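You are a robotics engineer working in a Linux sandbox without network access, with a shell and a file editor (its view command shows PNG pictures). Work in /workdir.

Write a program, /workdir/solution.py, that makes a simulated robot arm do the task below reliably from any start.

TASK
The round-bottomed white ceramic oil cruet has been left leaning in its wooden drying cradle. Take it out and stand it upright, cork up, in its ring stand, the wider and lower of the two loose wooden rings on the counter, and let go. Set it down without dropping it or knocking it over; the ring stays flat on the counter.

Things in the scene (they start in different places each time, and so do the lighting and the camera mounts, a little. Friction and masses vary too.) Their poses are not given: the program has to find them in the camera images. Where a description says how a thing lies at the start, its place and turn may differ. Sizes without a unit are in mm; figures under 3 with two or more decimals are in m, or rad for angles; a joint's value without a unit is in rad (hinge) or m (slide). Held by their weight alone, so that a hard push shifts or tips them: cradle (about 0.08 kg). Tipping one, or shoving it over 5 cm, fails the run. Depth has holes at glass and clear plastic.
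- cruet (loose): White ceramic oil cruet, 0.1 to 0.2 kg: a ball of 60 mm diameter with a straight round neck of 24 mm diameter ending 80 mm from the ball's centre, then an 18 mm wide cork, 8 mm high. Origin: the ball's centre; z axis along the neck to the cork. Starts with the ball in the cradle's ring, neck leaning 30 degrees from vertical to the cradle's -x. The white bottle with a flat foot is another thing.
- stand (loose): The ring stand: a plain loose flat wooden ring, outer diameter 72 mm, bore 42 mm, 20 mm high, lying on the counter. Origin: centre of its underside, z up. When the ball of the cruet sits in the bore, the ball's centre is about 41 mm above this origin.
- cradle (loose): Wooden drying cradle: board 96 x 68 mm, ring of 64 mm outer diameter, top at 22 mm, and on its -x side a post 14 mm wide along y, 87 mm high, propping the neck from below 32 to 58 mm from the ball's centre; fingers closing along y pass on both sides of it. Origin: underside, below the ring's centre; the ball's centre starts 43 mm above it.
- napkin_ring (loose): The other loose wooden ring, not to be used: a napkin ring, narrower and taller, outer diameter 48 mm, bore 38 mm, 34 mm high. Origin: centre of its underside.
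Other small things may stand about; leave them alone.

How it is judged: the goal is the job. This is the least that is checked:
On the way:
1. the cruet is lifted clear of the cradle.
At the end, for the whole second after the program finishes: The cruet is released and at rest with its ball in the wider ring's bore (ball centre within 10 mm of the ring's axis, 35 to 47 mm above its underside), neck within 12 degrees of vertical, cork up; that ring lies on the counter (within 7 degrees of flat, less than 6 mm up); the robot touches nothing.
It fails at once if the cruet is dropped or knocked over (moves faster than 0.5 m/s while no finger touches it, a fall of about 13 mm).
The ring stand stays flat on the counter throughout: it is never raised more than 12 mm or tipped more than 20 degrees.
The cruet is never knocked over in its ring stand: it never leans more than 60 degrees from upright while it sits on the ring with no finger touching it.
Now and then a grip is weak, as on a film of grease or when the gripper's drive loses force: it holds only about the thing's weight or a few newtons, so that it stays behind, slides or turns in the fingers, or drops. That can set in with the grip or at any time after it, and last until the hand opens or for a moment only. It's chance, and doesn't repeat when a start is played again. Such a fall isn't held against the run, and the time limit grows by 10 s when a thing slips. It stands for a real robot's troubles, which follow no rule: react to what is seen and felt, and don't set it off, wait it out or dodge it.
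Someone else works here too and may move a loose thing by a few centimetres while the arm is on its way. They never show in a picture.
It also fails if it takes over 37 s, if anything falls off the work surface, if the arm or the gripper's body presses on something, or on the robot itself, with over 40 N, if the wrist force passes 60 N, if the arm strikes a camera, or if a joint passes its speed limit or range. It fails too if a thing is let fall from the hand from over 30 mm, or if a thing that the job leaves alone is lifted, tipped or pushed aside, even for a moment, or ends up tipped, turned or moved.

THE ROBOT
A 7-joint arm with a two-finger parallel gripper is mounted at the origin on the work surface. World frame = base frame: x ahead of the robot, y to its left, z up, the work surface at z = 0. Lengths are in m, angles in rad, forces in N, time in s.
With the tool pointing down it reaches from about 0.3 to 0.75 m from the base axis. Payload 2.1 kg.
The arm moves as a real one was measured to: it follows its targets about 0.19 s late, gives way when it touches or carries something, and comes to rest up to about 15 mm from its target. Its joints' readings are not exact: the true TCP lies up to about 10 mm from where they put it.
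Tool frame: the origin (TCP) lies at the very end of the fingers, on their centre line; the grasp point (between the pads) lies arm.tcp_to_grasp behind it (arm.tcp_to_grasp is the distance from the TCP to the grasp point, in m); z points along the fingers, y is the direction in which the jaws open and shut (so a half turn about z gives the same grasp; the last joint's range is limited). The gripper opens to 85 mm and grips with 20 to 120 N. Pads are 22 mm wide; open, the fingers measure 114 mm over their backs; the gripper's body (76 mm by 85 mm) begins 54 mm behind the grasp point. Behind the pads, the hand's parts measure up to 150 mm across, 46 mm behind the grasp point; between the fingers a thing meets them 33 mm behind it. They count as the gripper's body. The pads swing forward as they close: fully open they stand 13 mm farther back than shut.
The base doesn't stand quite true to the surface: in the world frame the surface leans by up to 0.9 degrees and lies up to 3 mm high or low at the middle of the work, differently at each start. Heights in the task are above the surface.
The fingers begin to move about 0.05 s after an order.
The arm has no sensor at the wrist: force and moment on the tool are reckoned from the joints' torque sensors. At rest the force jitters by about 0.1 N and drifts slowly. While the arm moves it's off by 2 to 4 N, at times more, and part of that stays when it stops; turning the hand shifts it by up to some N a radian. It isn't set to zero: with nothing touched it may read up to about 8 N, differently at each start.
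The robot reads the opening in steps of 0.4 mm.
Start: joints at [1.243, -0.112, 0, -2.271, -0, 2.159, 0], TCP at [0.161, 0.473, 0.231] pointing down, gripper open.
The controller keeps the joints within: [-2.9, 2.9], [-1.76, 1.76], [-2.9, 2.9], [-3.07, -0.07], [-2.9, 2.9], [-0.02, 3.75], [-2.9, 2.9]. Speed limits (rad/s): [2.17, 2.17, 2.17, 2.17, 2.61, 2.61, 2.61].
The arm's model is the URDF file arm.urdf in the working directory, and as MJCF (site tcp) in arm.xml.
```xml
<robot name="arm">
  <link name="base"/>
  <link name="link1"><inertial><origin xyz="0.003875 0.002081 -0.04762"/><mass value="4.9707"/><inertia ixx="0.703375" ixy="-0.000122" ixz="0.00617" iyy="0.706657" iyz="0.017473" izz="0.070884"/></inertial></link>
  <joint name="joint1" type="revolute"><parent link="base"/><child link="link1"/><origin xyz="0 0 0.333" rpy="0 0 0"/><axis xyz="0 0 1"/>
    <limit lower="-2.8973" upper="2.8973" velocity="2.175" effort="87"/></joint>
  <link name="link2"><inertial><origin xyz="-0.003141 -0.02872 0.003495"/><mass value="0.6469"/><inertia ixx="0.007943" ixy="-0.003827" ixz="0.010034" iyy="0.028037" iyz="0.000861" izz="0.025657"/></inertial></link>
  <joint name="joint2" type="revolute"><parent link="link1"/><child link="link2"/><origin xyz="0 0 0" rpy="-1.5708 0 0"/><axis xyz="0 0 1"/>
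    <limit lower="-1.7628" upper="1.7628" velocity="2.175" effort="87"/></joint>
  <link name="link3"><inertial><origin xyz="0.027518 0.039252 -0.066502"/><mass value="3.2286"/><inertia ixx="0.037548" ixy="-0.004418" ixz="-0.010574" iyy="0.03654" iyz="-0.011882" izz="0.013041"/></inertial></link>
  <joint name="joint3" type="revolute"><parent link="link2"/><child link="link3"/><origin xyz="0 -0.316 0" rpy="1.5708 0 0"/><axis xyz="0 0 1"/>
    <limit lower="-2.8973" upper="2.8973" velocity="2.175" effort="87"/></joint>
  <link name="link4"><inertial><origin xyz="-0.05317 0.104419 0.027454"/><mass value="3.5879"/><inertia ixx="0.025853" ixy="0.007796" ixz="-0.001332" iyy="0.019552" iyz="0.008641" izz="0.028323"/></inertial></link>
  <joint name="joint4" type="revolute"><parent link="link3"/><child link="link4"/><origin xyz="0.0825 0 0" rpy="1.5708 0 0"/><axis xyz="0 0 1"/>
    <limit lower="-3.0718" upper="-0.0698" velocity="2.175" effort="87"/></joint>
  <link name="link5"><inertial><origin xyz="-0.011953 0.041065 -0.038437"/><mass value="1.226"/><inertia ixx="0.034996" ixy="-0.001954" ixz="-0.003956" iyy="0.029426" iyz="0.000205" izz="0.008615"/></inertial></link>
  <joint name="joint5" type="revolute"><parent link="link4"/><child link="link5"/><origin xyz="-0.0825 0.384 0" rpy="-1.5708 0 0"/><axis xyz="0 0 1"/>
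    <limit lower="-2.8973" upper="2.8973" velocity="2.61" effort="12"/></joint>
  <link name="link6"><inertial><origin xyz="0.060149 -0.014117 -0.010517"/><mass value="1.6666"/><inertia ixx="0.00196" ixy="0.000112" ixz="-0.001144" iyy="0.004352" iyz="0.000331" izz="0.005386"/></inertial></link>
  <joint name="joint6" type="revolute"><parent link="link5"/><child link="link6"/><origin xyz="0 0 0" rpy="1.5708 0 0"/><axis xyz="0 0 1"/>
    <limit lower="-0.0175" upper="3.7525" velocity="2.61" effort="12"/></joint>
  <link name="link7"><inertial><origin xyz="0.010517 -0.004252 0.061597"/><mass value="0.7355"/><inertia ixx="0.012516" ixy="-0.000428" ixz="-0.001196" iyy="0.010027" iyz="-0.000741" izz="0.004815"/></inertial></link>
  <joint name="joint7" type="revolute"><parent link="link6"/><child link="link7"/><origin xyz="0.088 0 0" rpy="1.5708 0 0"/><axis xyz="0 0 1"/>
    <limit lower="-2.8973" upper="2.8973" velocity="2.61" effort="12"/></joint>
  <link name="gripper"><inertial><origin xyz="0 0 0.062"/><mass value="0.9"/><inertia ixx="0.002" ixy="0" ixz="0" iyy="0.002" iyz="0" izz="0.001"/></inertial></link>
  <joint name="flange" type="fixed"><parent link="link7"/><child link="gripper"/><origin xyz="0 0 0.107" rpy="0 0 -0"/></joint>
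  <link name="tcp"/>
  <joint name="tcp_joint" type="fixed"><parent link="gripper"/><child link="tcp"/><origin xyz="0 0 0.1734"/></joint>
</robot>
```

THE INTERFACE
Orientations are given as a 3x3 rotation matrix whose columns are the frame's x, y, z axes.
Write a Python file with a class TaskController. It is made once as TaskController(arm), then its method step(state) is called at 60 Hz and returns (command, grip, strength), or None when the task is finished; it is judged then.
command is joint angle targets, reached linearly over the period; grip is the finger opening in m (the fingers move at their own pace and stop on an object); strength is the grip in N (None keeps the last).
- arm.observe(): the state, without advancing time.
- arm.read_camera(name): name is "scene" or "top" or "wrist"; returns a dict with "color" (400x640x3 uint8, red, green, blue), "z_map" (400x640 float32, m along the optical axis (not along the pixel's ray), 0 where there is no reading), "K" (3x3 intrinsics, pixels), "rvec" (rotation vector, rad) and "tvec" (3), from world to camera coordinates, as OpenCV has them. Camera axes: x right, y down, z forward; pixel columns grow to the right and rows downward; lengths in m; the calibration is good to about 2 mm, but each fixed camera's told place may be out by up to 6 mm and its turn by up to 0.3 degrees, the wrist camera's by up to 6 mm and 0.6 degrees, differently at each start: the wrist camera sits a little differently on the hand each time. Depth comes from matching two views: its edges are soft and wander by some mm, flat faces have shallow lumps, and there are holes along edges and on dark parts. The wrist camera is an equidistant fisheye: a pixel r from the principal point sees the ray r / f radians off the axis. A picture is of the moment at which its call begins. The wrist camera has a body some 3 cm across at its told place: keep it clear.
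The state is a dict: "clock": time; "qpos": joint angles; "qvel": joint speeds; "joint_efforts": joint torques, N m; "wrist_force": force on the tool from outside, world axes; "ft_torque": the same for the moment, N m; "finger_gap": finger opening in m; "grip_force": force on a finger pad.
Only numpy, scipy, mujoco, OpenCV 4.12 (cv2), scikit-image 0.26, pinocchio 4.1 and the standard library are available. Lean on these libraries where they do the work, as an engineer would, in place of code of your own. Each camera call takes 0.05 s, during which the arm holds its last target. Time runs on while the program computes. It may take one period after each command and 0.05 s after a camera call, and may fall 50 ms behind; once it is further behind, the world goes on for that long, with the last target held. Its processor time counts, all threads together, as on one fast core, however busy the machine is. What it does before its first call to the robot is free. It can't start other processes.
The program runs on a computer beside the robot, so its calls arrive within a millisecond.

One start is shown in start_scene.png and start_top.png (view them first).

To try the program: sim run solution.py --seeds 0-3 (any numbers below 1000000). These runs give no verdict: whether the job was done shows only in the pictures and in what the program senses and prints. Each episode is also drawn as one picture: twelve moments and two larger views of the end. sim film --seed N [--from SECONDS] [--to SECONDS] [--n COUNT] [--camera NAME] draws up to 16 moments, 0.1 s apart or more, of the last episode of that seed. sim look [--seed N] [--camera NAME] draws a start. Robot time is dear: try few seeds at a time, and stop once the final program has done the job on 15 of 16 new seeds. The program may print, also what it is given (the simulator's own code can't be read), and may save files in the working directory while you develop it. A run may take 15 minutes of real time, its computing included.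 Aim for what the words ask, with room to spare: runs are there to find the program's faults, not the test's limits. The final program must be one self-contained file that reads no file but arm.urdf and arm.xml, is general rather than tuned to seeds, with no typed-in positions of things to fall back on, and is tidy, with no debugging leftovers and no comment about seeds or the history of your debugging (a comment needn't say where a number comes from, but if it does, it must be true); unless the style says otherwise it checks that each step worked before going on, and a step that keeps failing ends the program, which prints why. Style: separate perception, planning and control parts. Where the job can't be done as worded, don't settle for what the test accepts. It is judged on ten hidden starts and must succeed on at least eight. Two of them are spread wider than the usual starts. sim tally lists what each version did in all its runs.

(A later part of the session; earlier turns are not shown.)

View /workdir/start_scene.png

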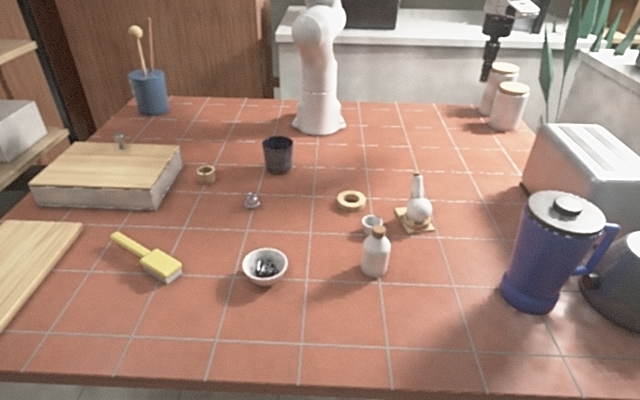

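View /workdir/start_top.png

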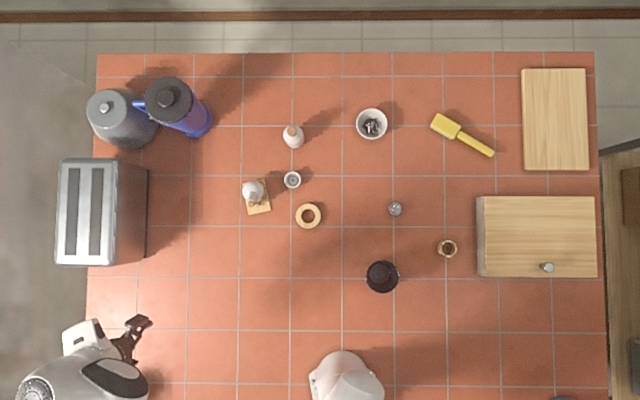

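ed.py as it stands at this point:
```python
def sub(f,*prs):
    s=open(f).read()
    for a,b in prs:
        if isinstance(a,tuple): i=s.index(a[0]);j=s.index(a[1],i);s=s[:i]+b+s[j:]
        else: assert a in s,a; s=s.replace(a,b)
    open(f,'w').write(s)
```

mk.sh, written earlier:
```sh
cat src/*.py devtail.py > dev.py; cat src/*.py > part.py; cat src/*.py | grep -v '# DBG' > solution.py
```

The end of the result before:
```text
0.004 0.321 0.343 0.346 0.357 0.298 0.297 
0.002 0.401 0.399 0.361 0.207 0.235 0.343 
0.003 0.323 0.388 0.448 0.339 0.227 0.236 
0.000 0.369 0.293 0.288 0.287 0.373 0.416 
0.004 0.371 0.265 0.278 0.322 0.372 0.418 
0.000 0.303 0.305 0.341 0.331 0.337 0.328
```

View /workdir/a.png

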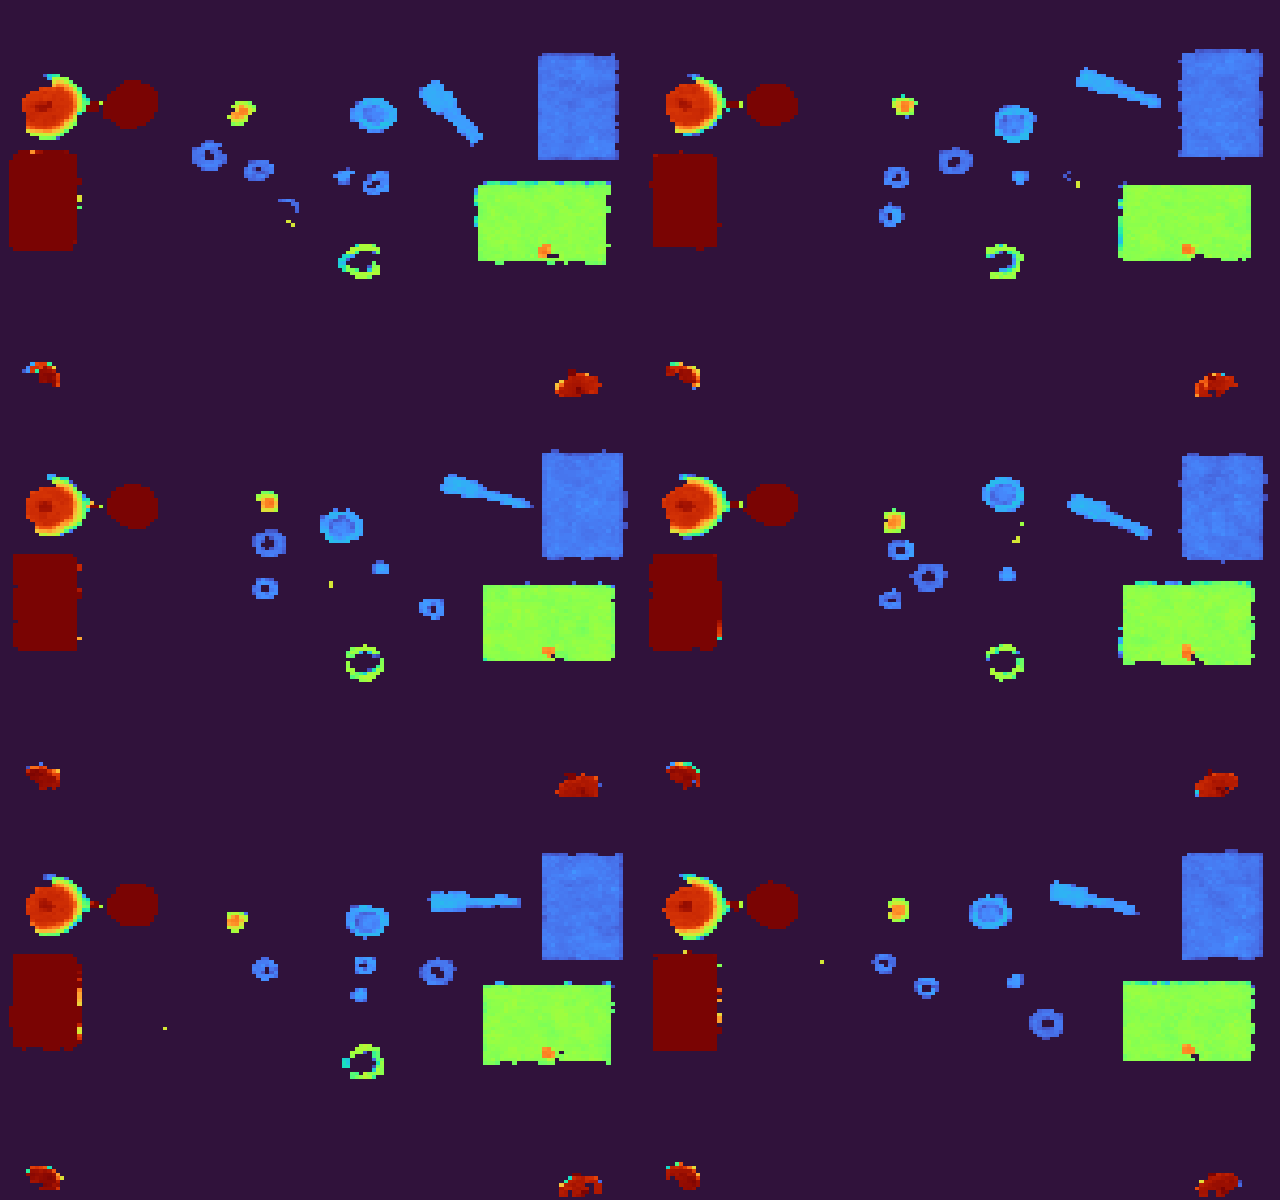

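```bash
cd /workdir; F=""; for s in $(seq 30 41); do F="$F $(sim look --seed $s --camera scene | awk '{print $2}')"; done; python -c "
import cv2,sys,numpy as np
I=[cv2.imread(f)[90:340] for f in sys.argv[1:]]
cv2.imwrite('b.png',np.vstack([np.hstack(I[k:k+2]) for k in range(0,12,2)]))" $F
cat > inject2.py <<'E'
_TD=TaskController
class TaskController(_TD):
    t0=None;over=False
    def lift(s):
        if s.t0 is None: s.t0=s.motion.state['clock']+.65
        return (yield from super().lift())
    def grip_is_weak(s):
        return super().grip_is_weak() or 0<s.motion.state['clock']-s.t0<1.5
E
cat dev.py inject2.py > dev_weak.py; sim run dev_weak.py --seeds 15 | grep -v -E "match|transit" | cut -c1-200
```

View /workdir/b.png

```text
seed 15: ran (24.1 s, 0.65 s of it while the program computed)
  peaks (forces smoothed over 0.04 s; joint_speed as a share of its limit): {'wrist_N': 2.79, 'joint_speed': 0.43}
  printed:
    0.55 grasp [ 0.0486 -0.4418 -0.4497 -2.8718 -0.862   2.712   1.1105] [ 0.2791 -0.2633 -0.9235] slant 8 err [ 0. -0. -0.] F [ 0.1 -0.8  0.4] gap 0.0855 gf 0
    3.12 grasp [ 0.1434 -0.4877 -0.6097 -2.8718 -0.9544  2.7125  1.0251] [ 0.3146 -0.2419 -0.9179] slant 7 err [-1.6  0.1 -0.4] F [ 0.2 -2.9  2.4] gap 0.0622 gf 0
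    6.00 at grasp, miss 0.0014 err [-0.1 -0.6 -0.4] F [-1.6 -3.1  2.2] gap 0.0622 gf 0
    6.53 gripped Cruet(centre=array([0.0055, 0.0002, 0.044 ]), axis=array([-0.1122, -0.0041, -0.9937])) err [ 0.2 -0.2 -0.3] F [-2.5 -2.5  3.6] gap 0.0226 gf 59
    7.22 lifted Cruet(centre=array([0.0067, 0.0001, 0.0436]), axis=array([-0.1258, -0.0038, -0.992 ])) slip 0.0013 err [ 0.5 -0.5  1.1] F [-0.  -4.   1.3] gap 0.0226 gf 59
    8.62 lowered False dF 4.7 err [ 1.1 -0.8  2.8] F [-0.7 -3.   6. ] gap 0.0226 gf 59
    Attempt 1 failed: the grip did not hold as the cruet was lifted.
    10.48 grasp [ 0.1444 -0.4849 -0.6038 -2.8718 -0.9611  2.7079  1.0534] [ 0.3107 -0.2471 -0.9178] slant 7 err [-0.7  0.9  1.3] F [-0.4 -2.   2. ] gap 0.0622 gf 0
    11.28 grasp [ 0.0134 -0.446  -0.4576 -2.8718 -0.7929  2.7479  0.924 ] [ 0.2985 -0.2353 -0.925 ] slant 8 err [-0.1  0.9  1. ] F [-1.5 -3.8  2.7] gap 0.0622 gf 0
    14.10 at grasp, miss 0.0013 err [-0.2 -0.6 -0.8] F [-1.2 -2.7  1. ] gap 0.0622 gf 0
    14.63 gripped Cruet(centre=array([ 0.007 , -0.0003,  0.0434]), axis=array([-0.1322, -0.0006, -0.9912])) err [ 0.3 -0.8 -0.4] F [-1.9 -2.4  1.6] gap 0.0226 gf 59
    15.78 lifted Cruet(centre=array([ 0.0081, -0.0003,  0.043 ]), axis=array([-0.1447,  0.0036, -0.9895])) slip 0.0011 err [-1.2  0.7 -0.2] F [-0.3 -3.2  0.4] gap 0.0226 gf 59
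    18.05 lookout Cruet(centre=array([0.0071, 0.0003, 0.0462]), axis=array([-0.1216, -0.0056, -0.9926])) err [ 0.5 -1.2  0.7] F [-0.5 -2.3  1. ] gap 0.0226 gf 61
    19.43 above [-0.0006 -0.0004  0.0579] err [-0.7 -0.4 -1.1] F [-1.7 -2.6  0.5] gap 0.0226 gf 61
       moved? 0.000
    20.82 lowered False dF 2.7 err [0.9 0.8 2. ] F [-0.4 -3.3  3.2] gap 0.0226 gf 61
    20.83 down [0.0008 0.001  0.041 ] 0.040661253849307286 err [ 0. -0.  0.] F [-0.3 -3.3  3.2] gap 0.0226 gf 61
    22.70 check [-0.0007 -0.0001  0.0406] h 0.0406 lean 0.3 err [ 0.5  0.4 -0.6] F [-0.8 -2.7  2.1] gap 0.0622 gf 0
    Done: the cruet stands in its ring stand, 0.7 mm off centre and 0.3 degrees from upright.
    data/run_366499.pkl
seed 15 drawn, picture: /workdir/pics/film_27_15.png
1 run
```

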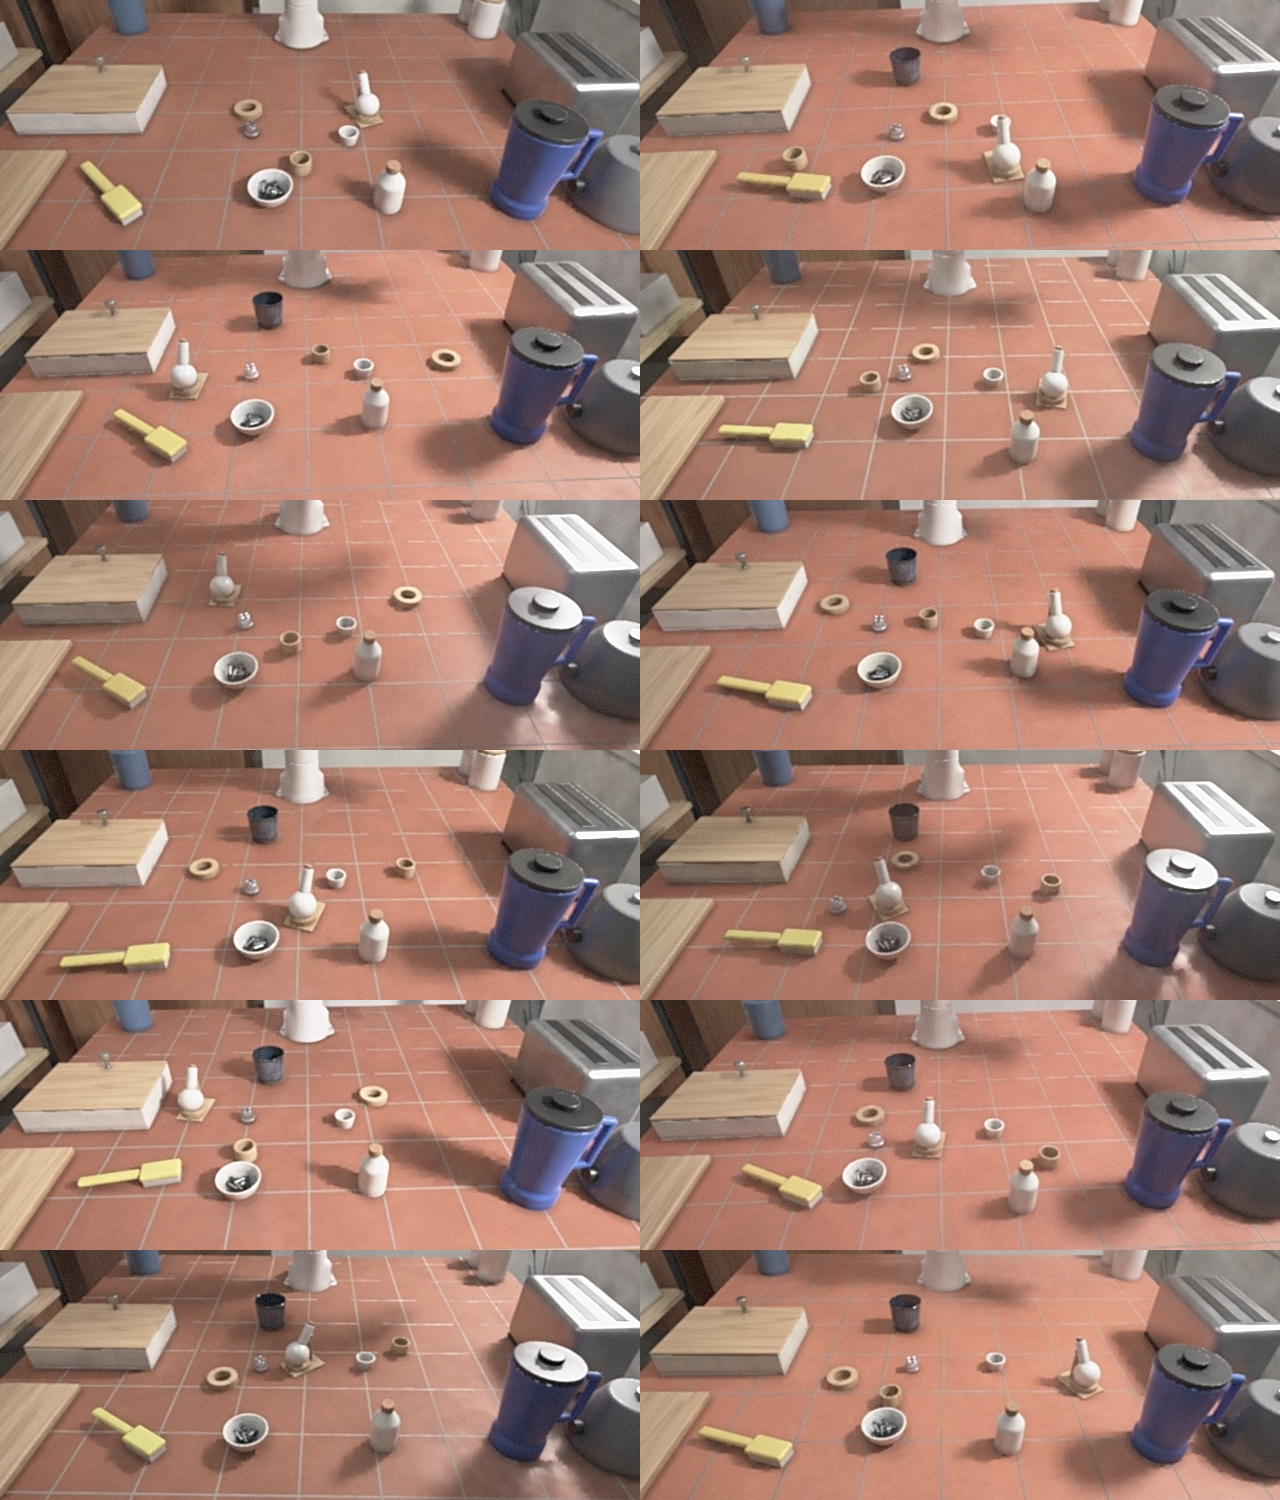

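```bash
cd /workdir; sh mk.sh; wc -l solution.py; grep -n -i -E "print|DBG|seed|log\(" solution.py; awk 'length>115{print FILENAME": "FNR}' solution.py; sed -n '/^class TaskController/,$p' solution.py
```

```text
1191 solution.py
467:    def solve(self, goal, seed, margin=LIMIT_MARGIN, relaxing=0):
468:        """Joint angles near a seed that put the tool at a pose, or None.
473:        q, jacobian = np.clip(seed, low, high), np.zeros((6, 7))
497:        seed = np.array([heading, 0.3, 0, -2.0, 0, 2.3, spin])
498:        q = self.solve(goal, seed, 2 * self.LIMIT_MARGIN, relaxing=14)
933:                print(f"Done: the cruet stands in its ring stand, {1000 * off_centre:.1f} mm off centre "
937:                print(f"Attempt {attempt} failed: {failure}.")
939:                print("Giving up with the cruet still in the hand, so as not to drop it.")
941:        print(f"Giving up after {self.ATTEMPTS} failed attempts.")
class TaskController:
    ATTEMPTS = 5
    GRIP_FORCE = 60.0
    BUMP_FORCE, SEAT_FORCE = 12.0, 6.0
    UPRIGHT = np.radians(7)

    def __init__(self, arm):
        self.arm = arm
        self.kinematics = Kinematics()
        self.perception = Perception(arm)
        self.motion = Motion(self.kinematics, arm.observe())
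        self.planner = self.ring = None
        self.cruet = None          # where it rests, if that is known
        self.held = None           # its pose in the tool frame while it is gripped
        self.job = self.run()

    def step(self, state):
        self.motion.sense(state)
        try:
            next(self.job)
        except StopIteration:
            return None
        return self.motion.command()

    def run(self):
        self.perception.calibrate(self.motion.tool)
        for attempt in range(1, self.ATTEMPTS + 1):
            try:
                if self.cruet is None:
                    yield from self.survey(first=self.planner is None)
                grasp = yield from self.inspect()
                if grasp is not None:
                    yield from self.take_hold(grasp)
                    yield from self.lift()
                    placement = yield from self.carry()
                    yield from self.set_down(placement)
                    yield from self.let_go()
                    self.verify()
                off_centre = np.linalg.norm(self.cruet.centre[:2] - self.ring[:2])
                print(f"Done: the cruet stands in its ring stand, {1000 * off_centre:.1f} mm off centre "
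                      f"and {np.degrees(self.cruet.lean):.1f} degrees from upright.")
                return
            except StepFailed as failure:
                print(f"Attempt {attempt} failed: {failure}.")
            if self.held is not None:
                print("Giving up with the cruet still in the hand, so as not to drop it.")
                return
        print(f"Giving up after {self.ATTEMPTS} failed attempts.")

    # Steps

    def survey(self, first):
        """Find the cruet at rest, the ring and the obstacles with the fixed cameras."""
        if not first:
            yield from self.stand_clear()
        cruet, misses = None, 0
        for _ in range(12):
            views = self.perception.fixed_views()
            before, cruet = cruet, self.perception.survey_cruet(views)
            yield
            if cruet is None:
                misses += 1
                if misses > 2:
                    raise StepFailed("the cruet is nowhere to be seen")
                if not first:
                    yield from self.swing_aside()
            elif first or before is not None and np.linalg.norm(cruet.centre - before.centre) < 0.015:
                break
        else:
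            raise StepFailed("the cruet does not come to rest")
        ring = self.perception.survey_ring(views)
        self.ring = self.ring if ring is None else ring
        if self.ring is None:
            raise StepFailed("the ring stand is nowhere to be seen")
        if first:
            self.planner = Planner(self.kinematics, self.arm.tcp_to_grasp,
                                   self.perception.mount, Obstacles(cruet))
        self.cruet = cruet
        self.update_obstacles(views, cruet)

    def inspect(self):
        """Hover over the cruet and settle on a grasp; None if it already stands in the ring."""
        grasp = self.plan_grasp()
        for _ in range(3):
            yield from self.travel(grasp.hover)
            view = self.find_cruet()
            if self.stands_in_ring(view):
                return None
            self.update_obstacles([view], self.cruet)
            before, grasp = grasp, self.plan_grasp(like=grasp)
            if np.linalg.norm(grasp.pose.R - before.pose.R) < 0.7:
                return grasp
        yield from self.travel(grasp.hover)
        return grasp

    def take_hold(self, grasp):
        """Close in on the neck in stages, looking again at each, and grip it."""
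        pose = grasp.pose
        for _ in range(5):
            yield from self.feel_to(backed_off(pose, 0.075), backed_off(pose, 0.055))
            before, pose = pose, self.retarget(pose)
            if np.linalg.norm(pose.p - before.p) < 0.006:
                break
        else:
            self.cruet = None
            raise StepFailed("the cruet does not keep still")
        for _ in range(3):
            yield from self.feel_to(pose)
            pose = self.retarget(pose)
            miss = np.linalg.norm(pose.p - self.motion.tool.p)
            if not 0.003 < miss < 0.02:
                break
        if miss > 0.006:
            yield from self.move(backed_off(self.motion.tool, Planner.STANDOFF), speed=0.15)
            raise StepFailed("the fingers did not come to lie round the neck")
        yield from self.motion.grip(0.0, self.GRIP_FORCE)
        self.held = self.cruet.moved(self.motion.tool.inverse())
        if abs(self.motion.gap - 2 * NECK_R) > 0.004:
            yield from self.let_go()
            raise StepFailed("the fingers did not close on the neck")
        self.find_held()

    def lift(self):
        """Raise the cruet a little; put it back if the grip is felt or seen to give."""
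        start, gripped = self.motion.tool, self.held
        rest = gripped.moved(start)
        weak = yield from self.move(lifted(start, rest), speed=0.1, stop=self.grip_is_weak)
        yield from self.motion.halt() if weak else self.motion.settle(0.004, 0.4)
        self.find_held()
        slip = self.held.centre - gripped.centre
        if self.grip_is_weak() or weak or abs(slip @ gripped.axis) > 0.003 or np.linalg.norm(slip) > 0.007:
            back = Pose(start.R, rest.centre - start.R @ self.held.centre)
            yield from self.lower_to(back)
            yield from self.let_go()
            raise StepFailed("the grip did not hold as the cruet was lifted")

    def carry(self):
        """Bring the cruet upright beside the ring and find the ring from close by."""
        rise = 0.055
        for _ in range(4):
            placement = self.plan_placement()
            yield from self.travel(self.planner.ring_lookout(placement, self.held, self.ring, rise))
            view = self.find_held()
            ring = self.perception.ring_near(view, self.ring)
            if ring is None:
                ring = self.perception.survey_ring(self.perception.fixed_views())
                self.ring = self.ring if ring is None else ring
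                rise += 0.04
                continue
            moved, self.ring = np.linalg.norm(ring[:2] - self.ring[:2]), ring
            pose = placement.adjusted(self.held, ring)
            if moved < 0.05 and self.planner.can_place(pose, placement.q):
                return placement
            self.update_obstacles([view], self.held.moved(self.motion.tool))
        raise StepFailed("the ring stand could not be found from close by")

    def set_down(self, placement):
        """Centre the ball over the bore and lower it until it is seen to sit there."""
        confirmed = False
        for _ in range(4):
            pose = placement.adjusted(self.held, self.ring)
            rise = max(self.motion.tool.p[2] - pose.p[2] - 0.015, 0.022)
            yield from self.move(pose.shifted(rise * UP), pose.shifted(0.018 * UP),
                                 speed=0.13, stop=self.hand_is_empty)
            yield from self.motion.settle(0.0015, 0.5)
            view = self.find_held()
            if confirmed or not ring_has_moved(view, self.ring):
                yield from self.lower_to(placement.adjusted(self.held, self.ring))
                view = self.find_held()
                ball = self.held.moved(self.motion.tool).centre
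                if self.sits_in_ring(view, ball):
                    return
                yield from self.move(self.motion.tool.shifted(0.03 * UP), speed=0.1)
            before = self.ring
            placement = yield from self.carry()
            confirmed = np.linalg.norm(self.ring - before) < 0.004
        raise StepFailed("the ball would not sit in the ring stand")

    def let_go(self):
        """Open the hand and draw it off the neck."""
        yield from self.motion.grip(self.planner.opening, 20.0)
        tool = self.motion.tool
        self.cruet, self.held = self.held.moved(tool), None
        yield from self.move(withdrawn(tool), speed=0.13)
        yield from self.motion.settle(0.004, 0.5)

    def verify(self):
        if not self.stands_in_ring(self.find_cruet()):
            raise StepFailed("the cruet does not stand upright in the ring stand")

    def stand_clear(self):
        """Open the hand and raise it, to let the fixed cameras see under it."""
        yield from self.motion.grip(self.planner.opening, 20.0)
        yield from self.motion.follow(self.planner.rise(self.motion.reference), 0.35)

    def swing_aside(self):
        q = self.motion.reference.copy()
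        q[0] += 0.6 if q[0] < 0.6 else -1.2
        yield from self.travel(q)

    # Looking and checking

    def look(self):
        self.motion.sense(self.arm.observe())
        return self.perception.wrist_view(self.motion.tool, self.motion.gap)

    def find_cruet(self):
        view = self.look()
        self.cruet = self.perception.cruet_near(view, self.cruet)
        if self.cruet is None:
            raise StepFailed("the wrist camera does not see the cruet")
        return view

    def find_held(self):
        """Measure how the cruet lies in the hand, and check that it is still there."""
        view, tool = self.look(), self.motion.tool
        seen = None if self.hand_is_empty() else self.perception.cruet_near(view, self.held.moved(tool))
        if seen is not None:
            self.held = seen.moved(tool.inverse())
        elif self.hand_is_empty():
            self.cruet = self.held = None
            raise StepFailed("the cruet slid out of the fingers")
        return view

    def grip_is_weak(self):
        return self.motion.state["grip_force"] < self.GRIP_FORCE / 4

    def hand_is_empty(self):
        return self.motion.gap < CORK_R

    def sits_in_ring(self, view, ball):
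        return np.linalg.norm(ball[:2] - self.ring[:2]) < 0.008 and abs(view.height(ball) - SEAT_HEIGHT) < 0.003

    def stands_in_ring(self, view):
        if np.linalg.norm(self.cruet.centre[:2] - self.ring[:2]) > RING_OUTER:
            return False
        ring = self.perception.ring_near(view, self.ring)
        self.ring = self.ring if ring is None else ring
        return self.sits_in_ring(view, self.cruet.centre) and self.cruet.lean < self.UPRIGHT

    def update_obstacles(self, views, cruet):
        self.planner.obstacles.update(views, self.kinematics.skeleton(self.motion.state["qpos"]), cruet)

    def retarget(self, pose):
        self.find_cruet()
        return self.planner.neck_grasp(self.cruet, pose.R)

    def plan_grasp(self, like=None):
        grasp = self.planner.grasp(self.cruet, self.ring, like)
        if grasp is None:
            self.cruet = None
            raise StepFailed("no grasp on the neck is within reach and clear of other things")
        self.motion.opening = self.planner.opening
        return grasp

    def plan_placement(self):
        for lean in Planner.PLACING_LEANS:
            placement = self.planner.placement(self.held, self.ring, self.motion.reference, lean)
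            if placement is not None:
                return placement
        raise StepFailed("no way to seat the cruet is within reach and clear of other things")

    # Moving

    def move(self, *poses, speed, stop=None):
        return (yield from self.motion.follow(self.planner.line(self.motion.reference, *poses), speed, stop))

    def travel(self, q):
        path = self.planner.transit(self.motion.reference, q, self.held)
        yield from self.motion.follow(path, 0.6 if self.held is None else 0.35, self.hand_is_empty)
        yield from self.motion.settle(0.005, 0.6)

    def feel_to(self, *poses):
        """Move the open hand gently, and back out if it bumps into something."""
        start, unloaded = self.motion.tool, self.motion.force

        def bumped():
            return np.linalg.norm(self.motion.force - unloaded) > self.BUMP_FORCE

        if (yield from self.move(*poses, speed=0.1, stop=bumped)):
            yield from self.motion.halt()
            yield from self.move(start, speed=0.1)
            raise StepFailed("the hand bumped into something")
        yield from self.motion.settle(0.0015, 0.6)

    def lower_to(self, pose):
        """Lower the held cruet to just past its resting pose, or until it is felt to rest."""
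        unloaded = self.motion.force[2]

        def resting():
            return self.motion.force[2] - unloaded > self.SEAT_FORCE

        touched = yield from self.move(pose.shifted(-0.002 * UP), speed=0.035, stop=resting)
        for _ in range(20):
            if touched or resting():
                break
            yield from self.motion.tick()
        yield from self.motion.halt()
```

```bash
cd /workdir; sed -i 's/\bseed\b/guess/g' src/d_plan.py; python - <<'E'
from ed import sub
sub('src/e_ctl.py',("        tool = self.motion.tool\n        self.cruet, self.held = self.held","        if self.motion.gap < self.planner.opening - 0.005:\n            raise StepFailed(\"the hand did not open\")\n        tool = self.motion.tool\n        self.cruet, self.held = self.held"),
("if self.grip_is_weak() or weak or","if weak or self.grip_is_weak() or"))
E
sh mk.sh; sim run solution.py --seeds 100-107
```

```text
seed 100: ran (15.07 s, 0.54 s of it while the program computed)
  peaks (forces smoothed over 0.04 s; joint_speed as a share of its limit): {'wrist_N': 2.96, 'joint_speed': 0.46}
  printed:
    Done: the cruet stands in its ring stand, 0.9 mm off centre and 0.9 degrees from upright.
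seed 101: ran (15.36 s, 0.61 s of it while the program computed)
  peaks (forces smoothed over 0.04 s; joint_speed as a share of its limit): {'wrist_N': 2.79, 'joint_speed': 0.46}
  printed:
    Done: the cruet stands in its ring stand, 1.4 mm off centre and 0.4 degrees from upright.
seed 102: ran (15.98 s, 0.55 s of it while the program computed)
  peaks (forces smoothed over 0.04 s; joint_speed as a share of its limit): {'wrist_N': 2.56, 'joint_speed': 0.45}; upsets: ['stand was moved 26 mm at 8.9 s']
  printed:
    Done: the cruet stands in its ring stand, 1.1 mm off centre and 0.3 degrees from upright.
seed 103: ran (16.72 s, 0.59 s of it while the program computed)
  peaks (forces smoothed over 0.04 s; joint_speed as a share of its limit): {'wrist_N': 2.19, 'joint_speed': 0.55}; upsets: ['stand was moved 18 mm at 9.4 s']
  printed:
    Done: the cruet stands in its ring stand, 0.3 mm off centre and 0.8 degrees from upright.
seed 104: ran (16.21 s, 0.57 s of it while the program computed)
  peaks (forces smoothed over 0.04 s; joint_speed as a share of its limit): {'wrist_N': 1.94, 'joint_speed': 0.53}
  printed:
    Done: the cruet stands in its ring stand, 0.6 mm off centre and 0.5 degrees from upright.
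seed 105: ran (14.9 s, 0.58 s of it while the program computed)
  peaks (forces smoothed over 0.04 s; joint_speed as a share of its limit): {'wrist_N': 3.11, 'joint_speed': 0.52}; upsets: ['stand was moved 29 mm at 7.9 s']
  printed:
    Done: the cruet stands in its ring stand, 0.3 mm off centre and 0.7 degrees from upright.
seed 106: ran (15.91 s, 0.56 s of it while the program computed)
  peaks (forces smoothed over 0.04 s; joint_speed as a share of its limit): {'wrist_N': 2.18, 'joint_speed': 0.46}
  printed:
    Done: the cruet stands in its ring stand, 1.2 mm off centre and 0.6 degrees from upright.
seed 107: ran (15.7 s, 0.53 s of it while the program computed)
  peaks (forces smoothed over 0.04 s; joint_speed as a share of its limit): {'wrist_N': 2.38, 'joint_speed': 0.46}
  printed:
    Done: the cruet stands in its ring stand, 0.3 mm off centre and 0.4 degrees from upright.
seed 100 drawn, picture: /workdir/pics/film_35_100.png
seed 101 drawn, picture: /workdir/pics/film_35_101.png
seed 102 drawn, picture: /workdir/pics/film_35_102.png
seed 103 drawn, picture: /workdir/pics/film_35_103.png
seed 104 drawn, picture: /workdir/pics/film_35_104.png
seed 105 drawn, picture: /workdir/pics/film_35_105.png
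seed 106 drawn, picture: /workdir/pics/film_35_106.png
seed 107 drawn, picture: /workdir/pics/film_35_107.png
8 run
```

```bash
cd /workdir; sim run solution.py --seeds 108-115; sim tally; python - <<'E'
import cv2,glob,numpy as np
I=[cv2.imread(glob.glob(f'pics/film_*_{s}.png')[-1])[675:] for s in range(100,116)]
for k,n in ((0,'a'),(8,'b')):
    T=[cv2.putText(np.hstack([i[40:380,80:520],i[60:400,660:1140]]),str(100+k+j),(5,20),0,.7,(0,255,255),2) for j,i in enumerate(I[k:k+8])]
    cv2.imwrite(n+'.png',np.vstack([np.hstack(T[j:j+2]) for j in range(0,8,2)]))
E
```

View /workdir/a.png

View /workdir/b.png

```text
seed 108: ran (15.17 s, 0.54 s of it while the program computed)
  peaks (forces smoothed over 0.04 s; joint_speed as a share of its limit): {'wrist_N': 3.11, 'joint_speed': 0.54}; upsets: ['stand was moved 27 mm at 8.0 s']
  printed:
    Done: the cruet stands in its ring stand, 1.0 mm off centre and 0.4 degrees from upright.
seed 109: ran (16.61 s, 0.57 s of it while the program computed)
  peaks (forces smoothed over 0.04 s; joint_speed as a share of its limit): {'wrist_N': 1.92, 'joint_speed': 0.46}
  printed:
    Done: the cruet stands in its ring stand, 0.4 mm off centre and 0.2 degrees from upright.
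seed 110: ran (15.33 s, 0.55 s of it while the program computed)
  peaks (forces smoothed over 0.04 s; joint_speed as a share of its limit): {'wrist_N': 3.0, 'joint_speed': 0.52}
  printed:
    Done: the cruet stands in its ring stand, 0.5 mm off centre and 0.5 degrees from upright.
seed 111: ran (15.98 s, 0.55 s of it while the program computed)
  peaks (forces smoothed over 0.04 s; joint_speed as a share of its limit): {'wrist_N': 2.36, 'joint_speed': 0.46}
  printed:
    Done: the cruet stands in its ring stand, 0.4 mm off centre and 1.4 degrees from upright.
seed 112: ran (16.73 s, 0.6 s of it while the program computed)
  peaks (forces smoothed over 0.04 s; joint_speed as a share of its limit): {'wrist_N': 2.58, 'joint_speed': 0.55}
  printed:
    Done: the cruet stands in its ring stand, 0.4 mm off centre and 2.2 degrees from upright.
seed 113: ran (15.4 s, 0.53 s of it while the program computed)
  peaks (forces smoothed over 0.04 s; joint_speed as a share of its limit): {'wrist_N': 3.08, 'joint_speed': 0.56}
  printed:
    Done: the cruet stands in its ring stand, 0.3 mm off centre and 1.1 degrees from upright.
seed 114: ran (15.16 s, 0.53 s of it while the program computed)
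  peaks (forces smoothed over 0.04 s; joint_speed as a share of its limit): {'wrist_N': 2.58, 'joint_speed': 0.54}
  printed:
    Done: the cruet stands in its ring stand, 0.2 mm off centre and 0.3 degrees from upright.
seed 115: ran (17.2 s, 0.5 s of it while the program computed)
  peaks (forces smoothed over 0.04 s; joint_speed as a share of its limit): {'wrist_N': 1.82, 'joint_speed': 0.55}
  printed:
    Done: the cruet stands in its ring stand, 0.4 mm off centre and 0.7 degrees from upright.
seed 108 drawn, picture: /workdir/pics/film_43_108.png
seed 109 drawn, picture: /workdir/pics/film_43_109.png
seed 110 drawn, picture: /workdir/pics/film_43_110.png
seed 111 drawn, picture: /workdir/pics/film_43_111.png
seed 112 drawn, picture: /workdir/pics/film_43_112.png
seed 113 drawn, picture: /workdir/pics/film_43_113.png
seed 114 drawn, picture: /workdir/pics/film_43_114.png
seed 115 drawn, picture: /workdir/pics/film_43_115.png
8 run
version 1, grab.py: 6 runs, on seeds 1-6; peak wrist force 0 N, highest fall 0 mm, largest shift of a thing to be left alone 0 mm
version 2, dev.py: 2 runs, on seeds 1-2; peak wrist force 2 N, highest fall 0 mm, largest shift of a thing to be left alone 0 mm
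version 3, dev.py: 2 runs, on seeds 1-2; peak wrist force 2 N, highest fall 0 mm, largest shift of a thing to be left alone 0 mm
version 4, dev.py: 2 runs, on seeds 1-2; peak wrist force 3 N, highest fall 0 mm, largest shift of a thing to be left alone 0 mm
version 5, dev.py: 6 runs, on seeds 3-8; peak wrist force 3 N, highest fall 0 mm, largest shift of a thing to be left alone 0 mm
version 6, dev.py: 6 runs, on seeds 9-14; peak wrist force 3 N, highest fall 0 mm, largest shift of a thing to be left alone 0 mm
version 7, dev_drop.py: 2 runs, on seeds 5-6; peak wrist force 3 N, highest fall 86 mm, largest shift of a thing to be left alone 11 mm
version 8, dev_weak.py: 1 runs, on seeds 15; peak wrist force 3 N, highest fall 0 mm, largest shift of a thing to be left alone 0 mm
version 9, solution.py as it stands: 16 runs, on seeds 100-115; peak wrist force 3 N, highest fall 0 mm, largest shift of a thing to be left alone 0 mm
```

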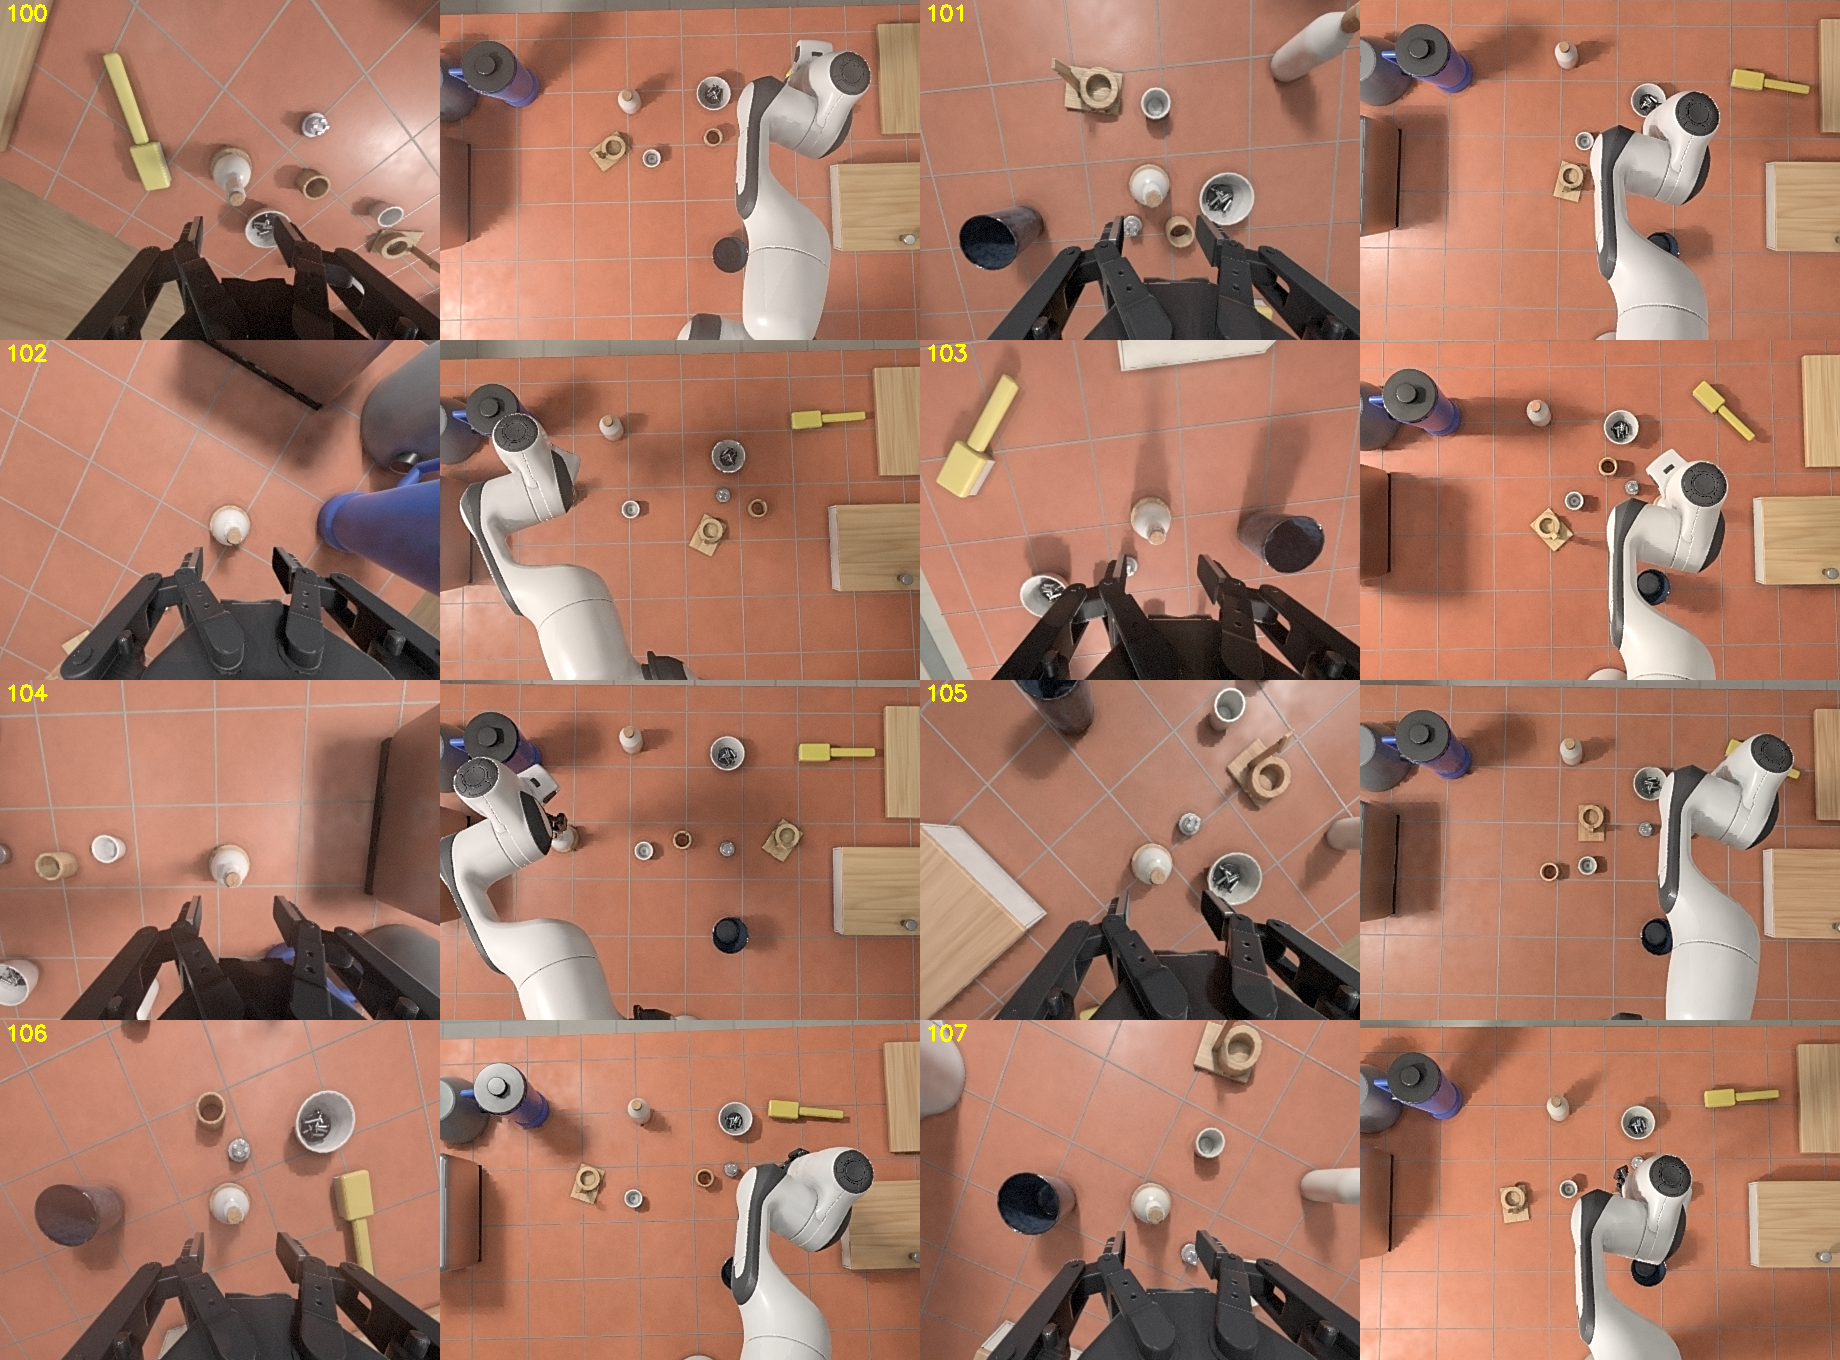

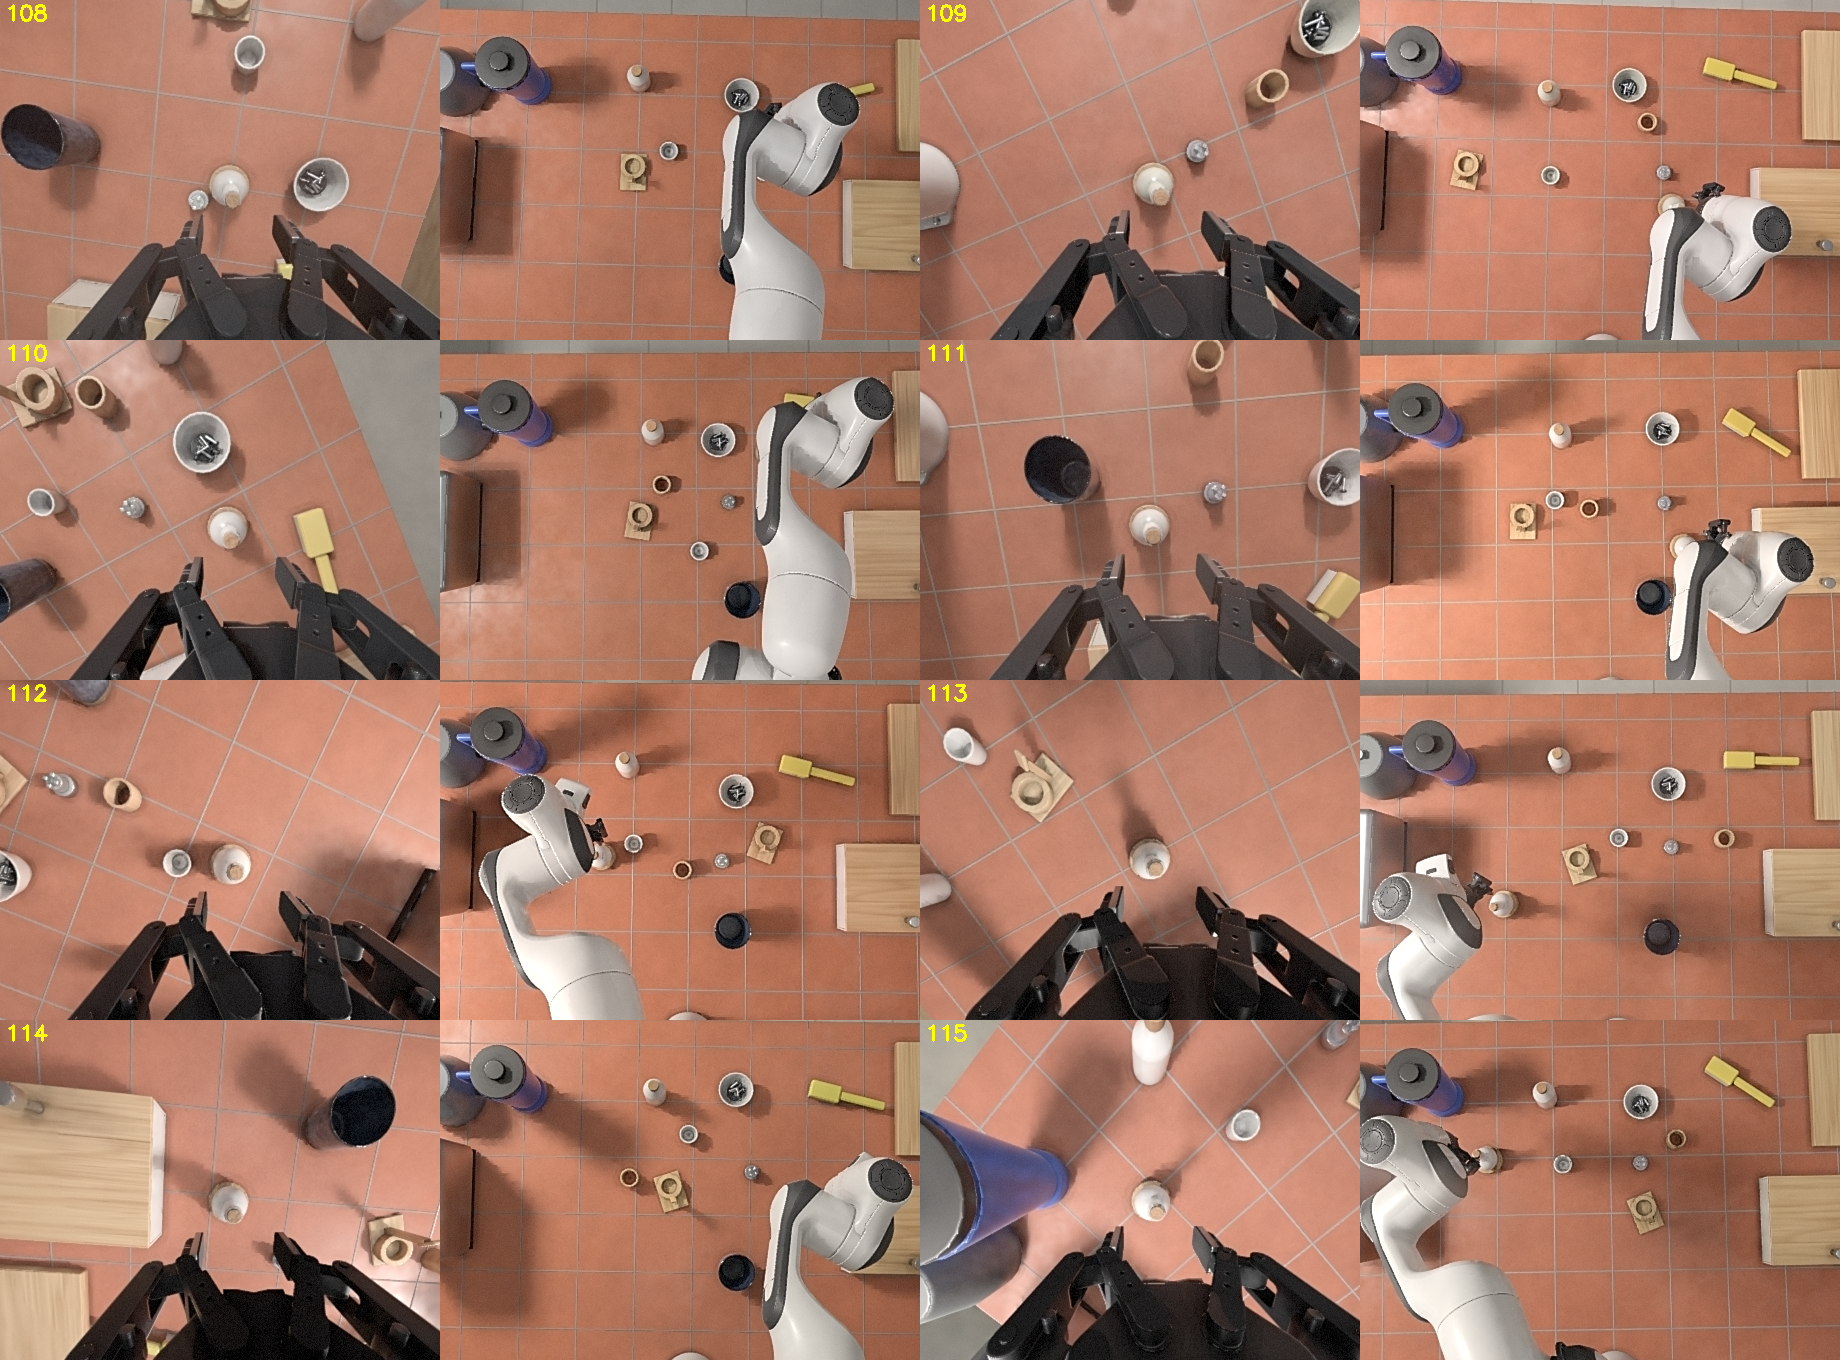

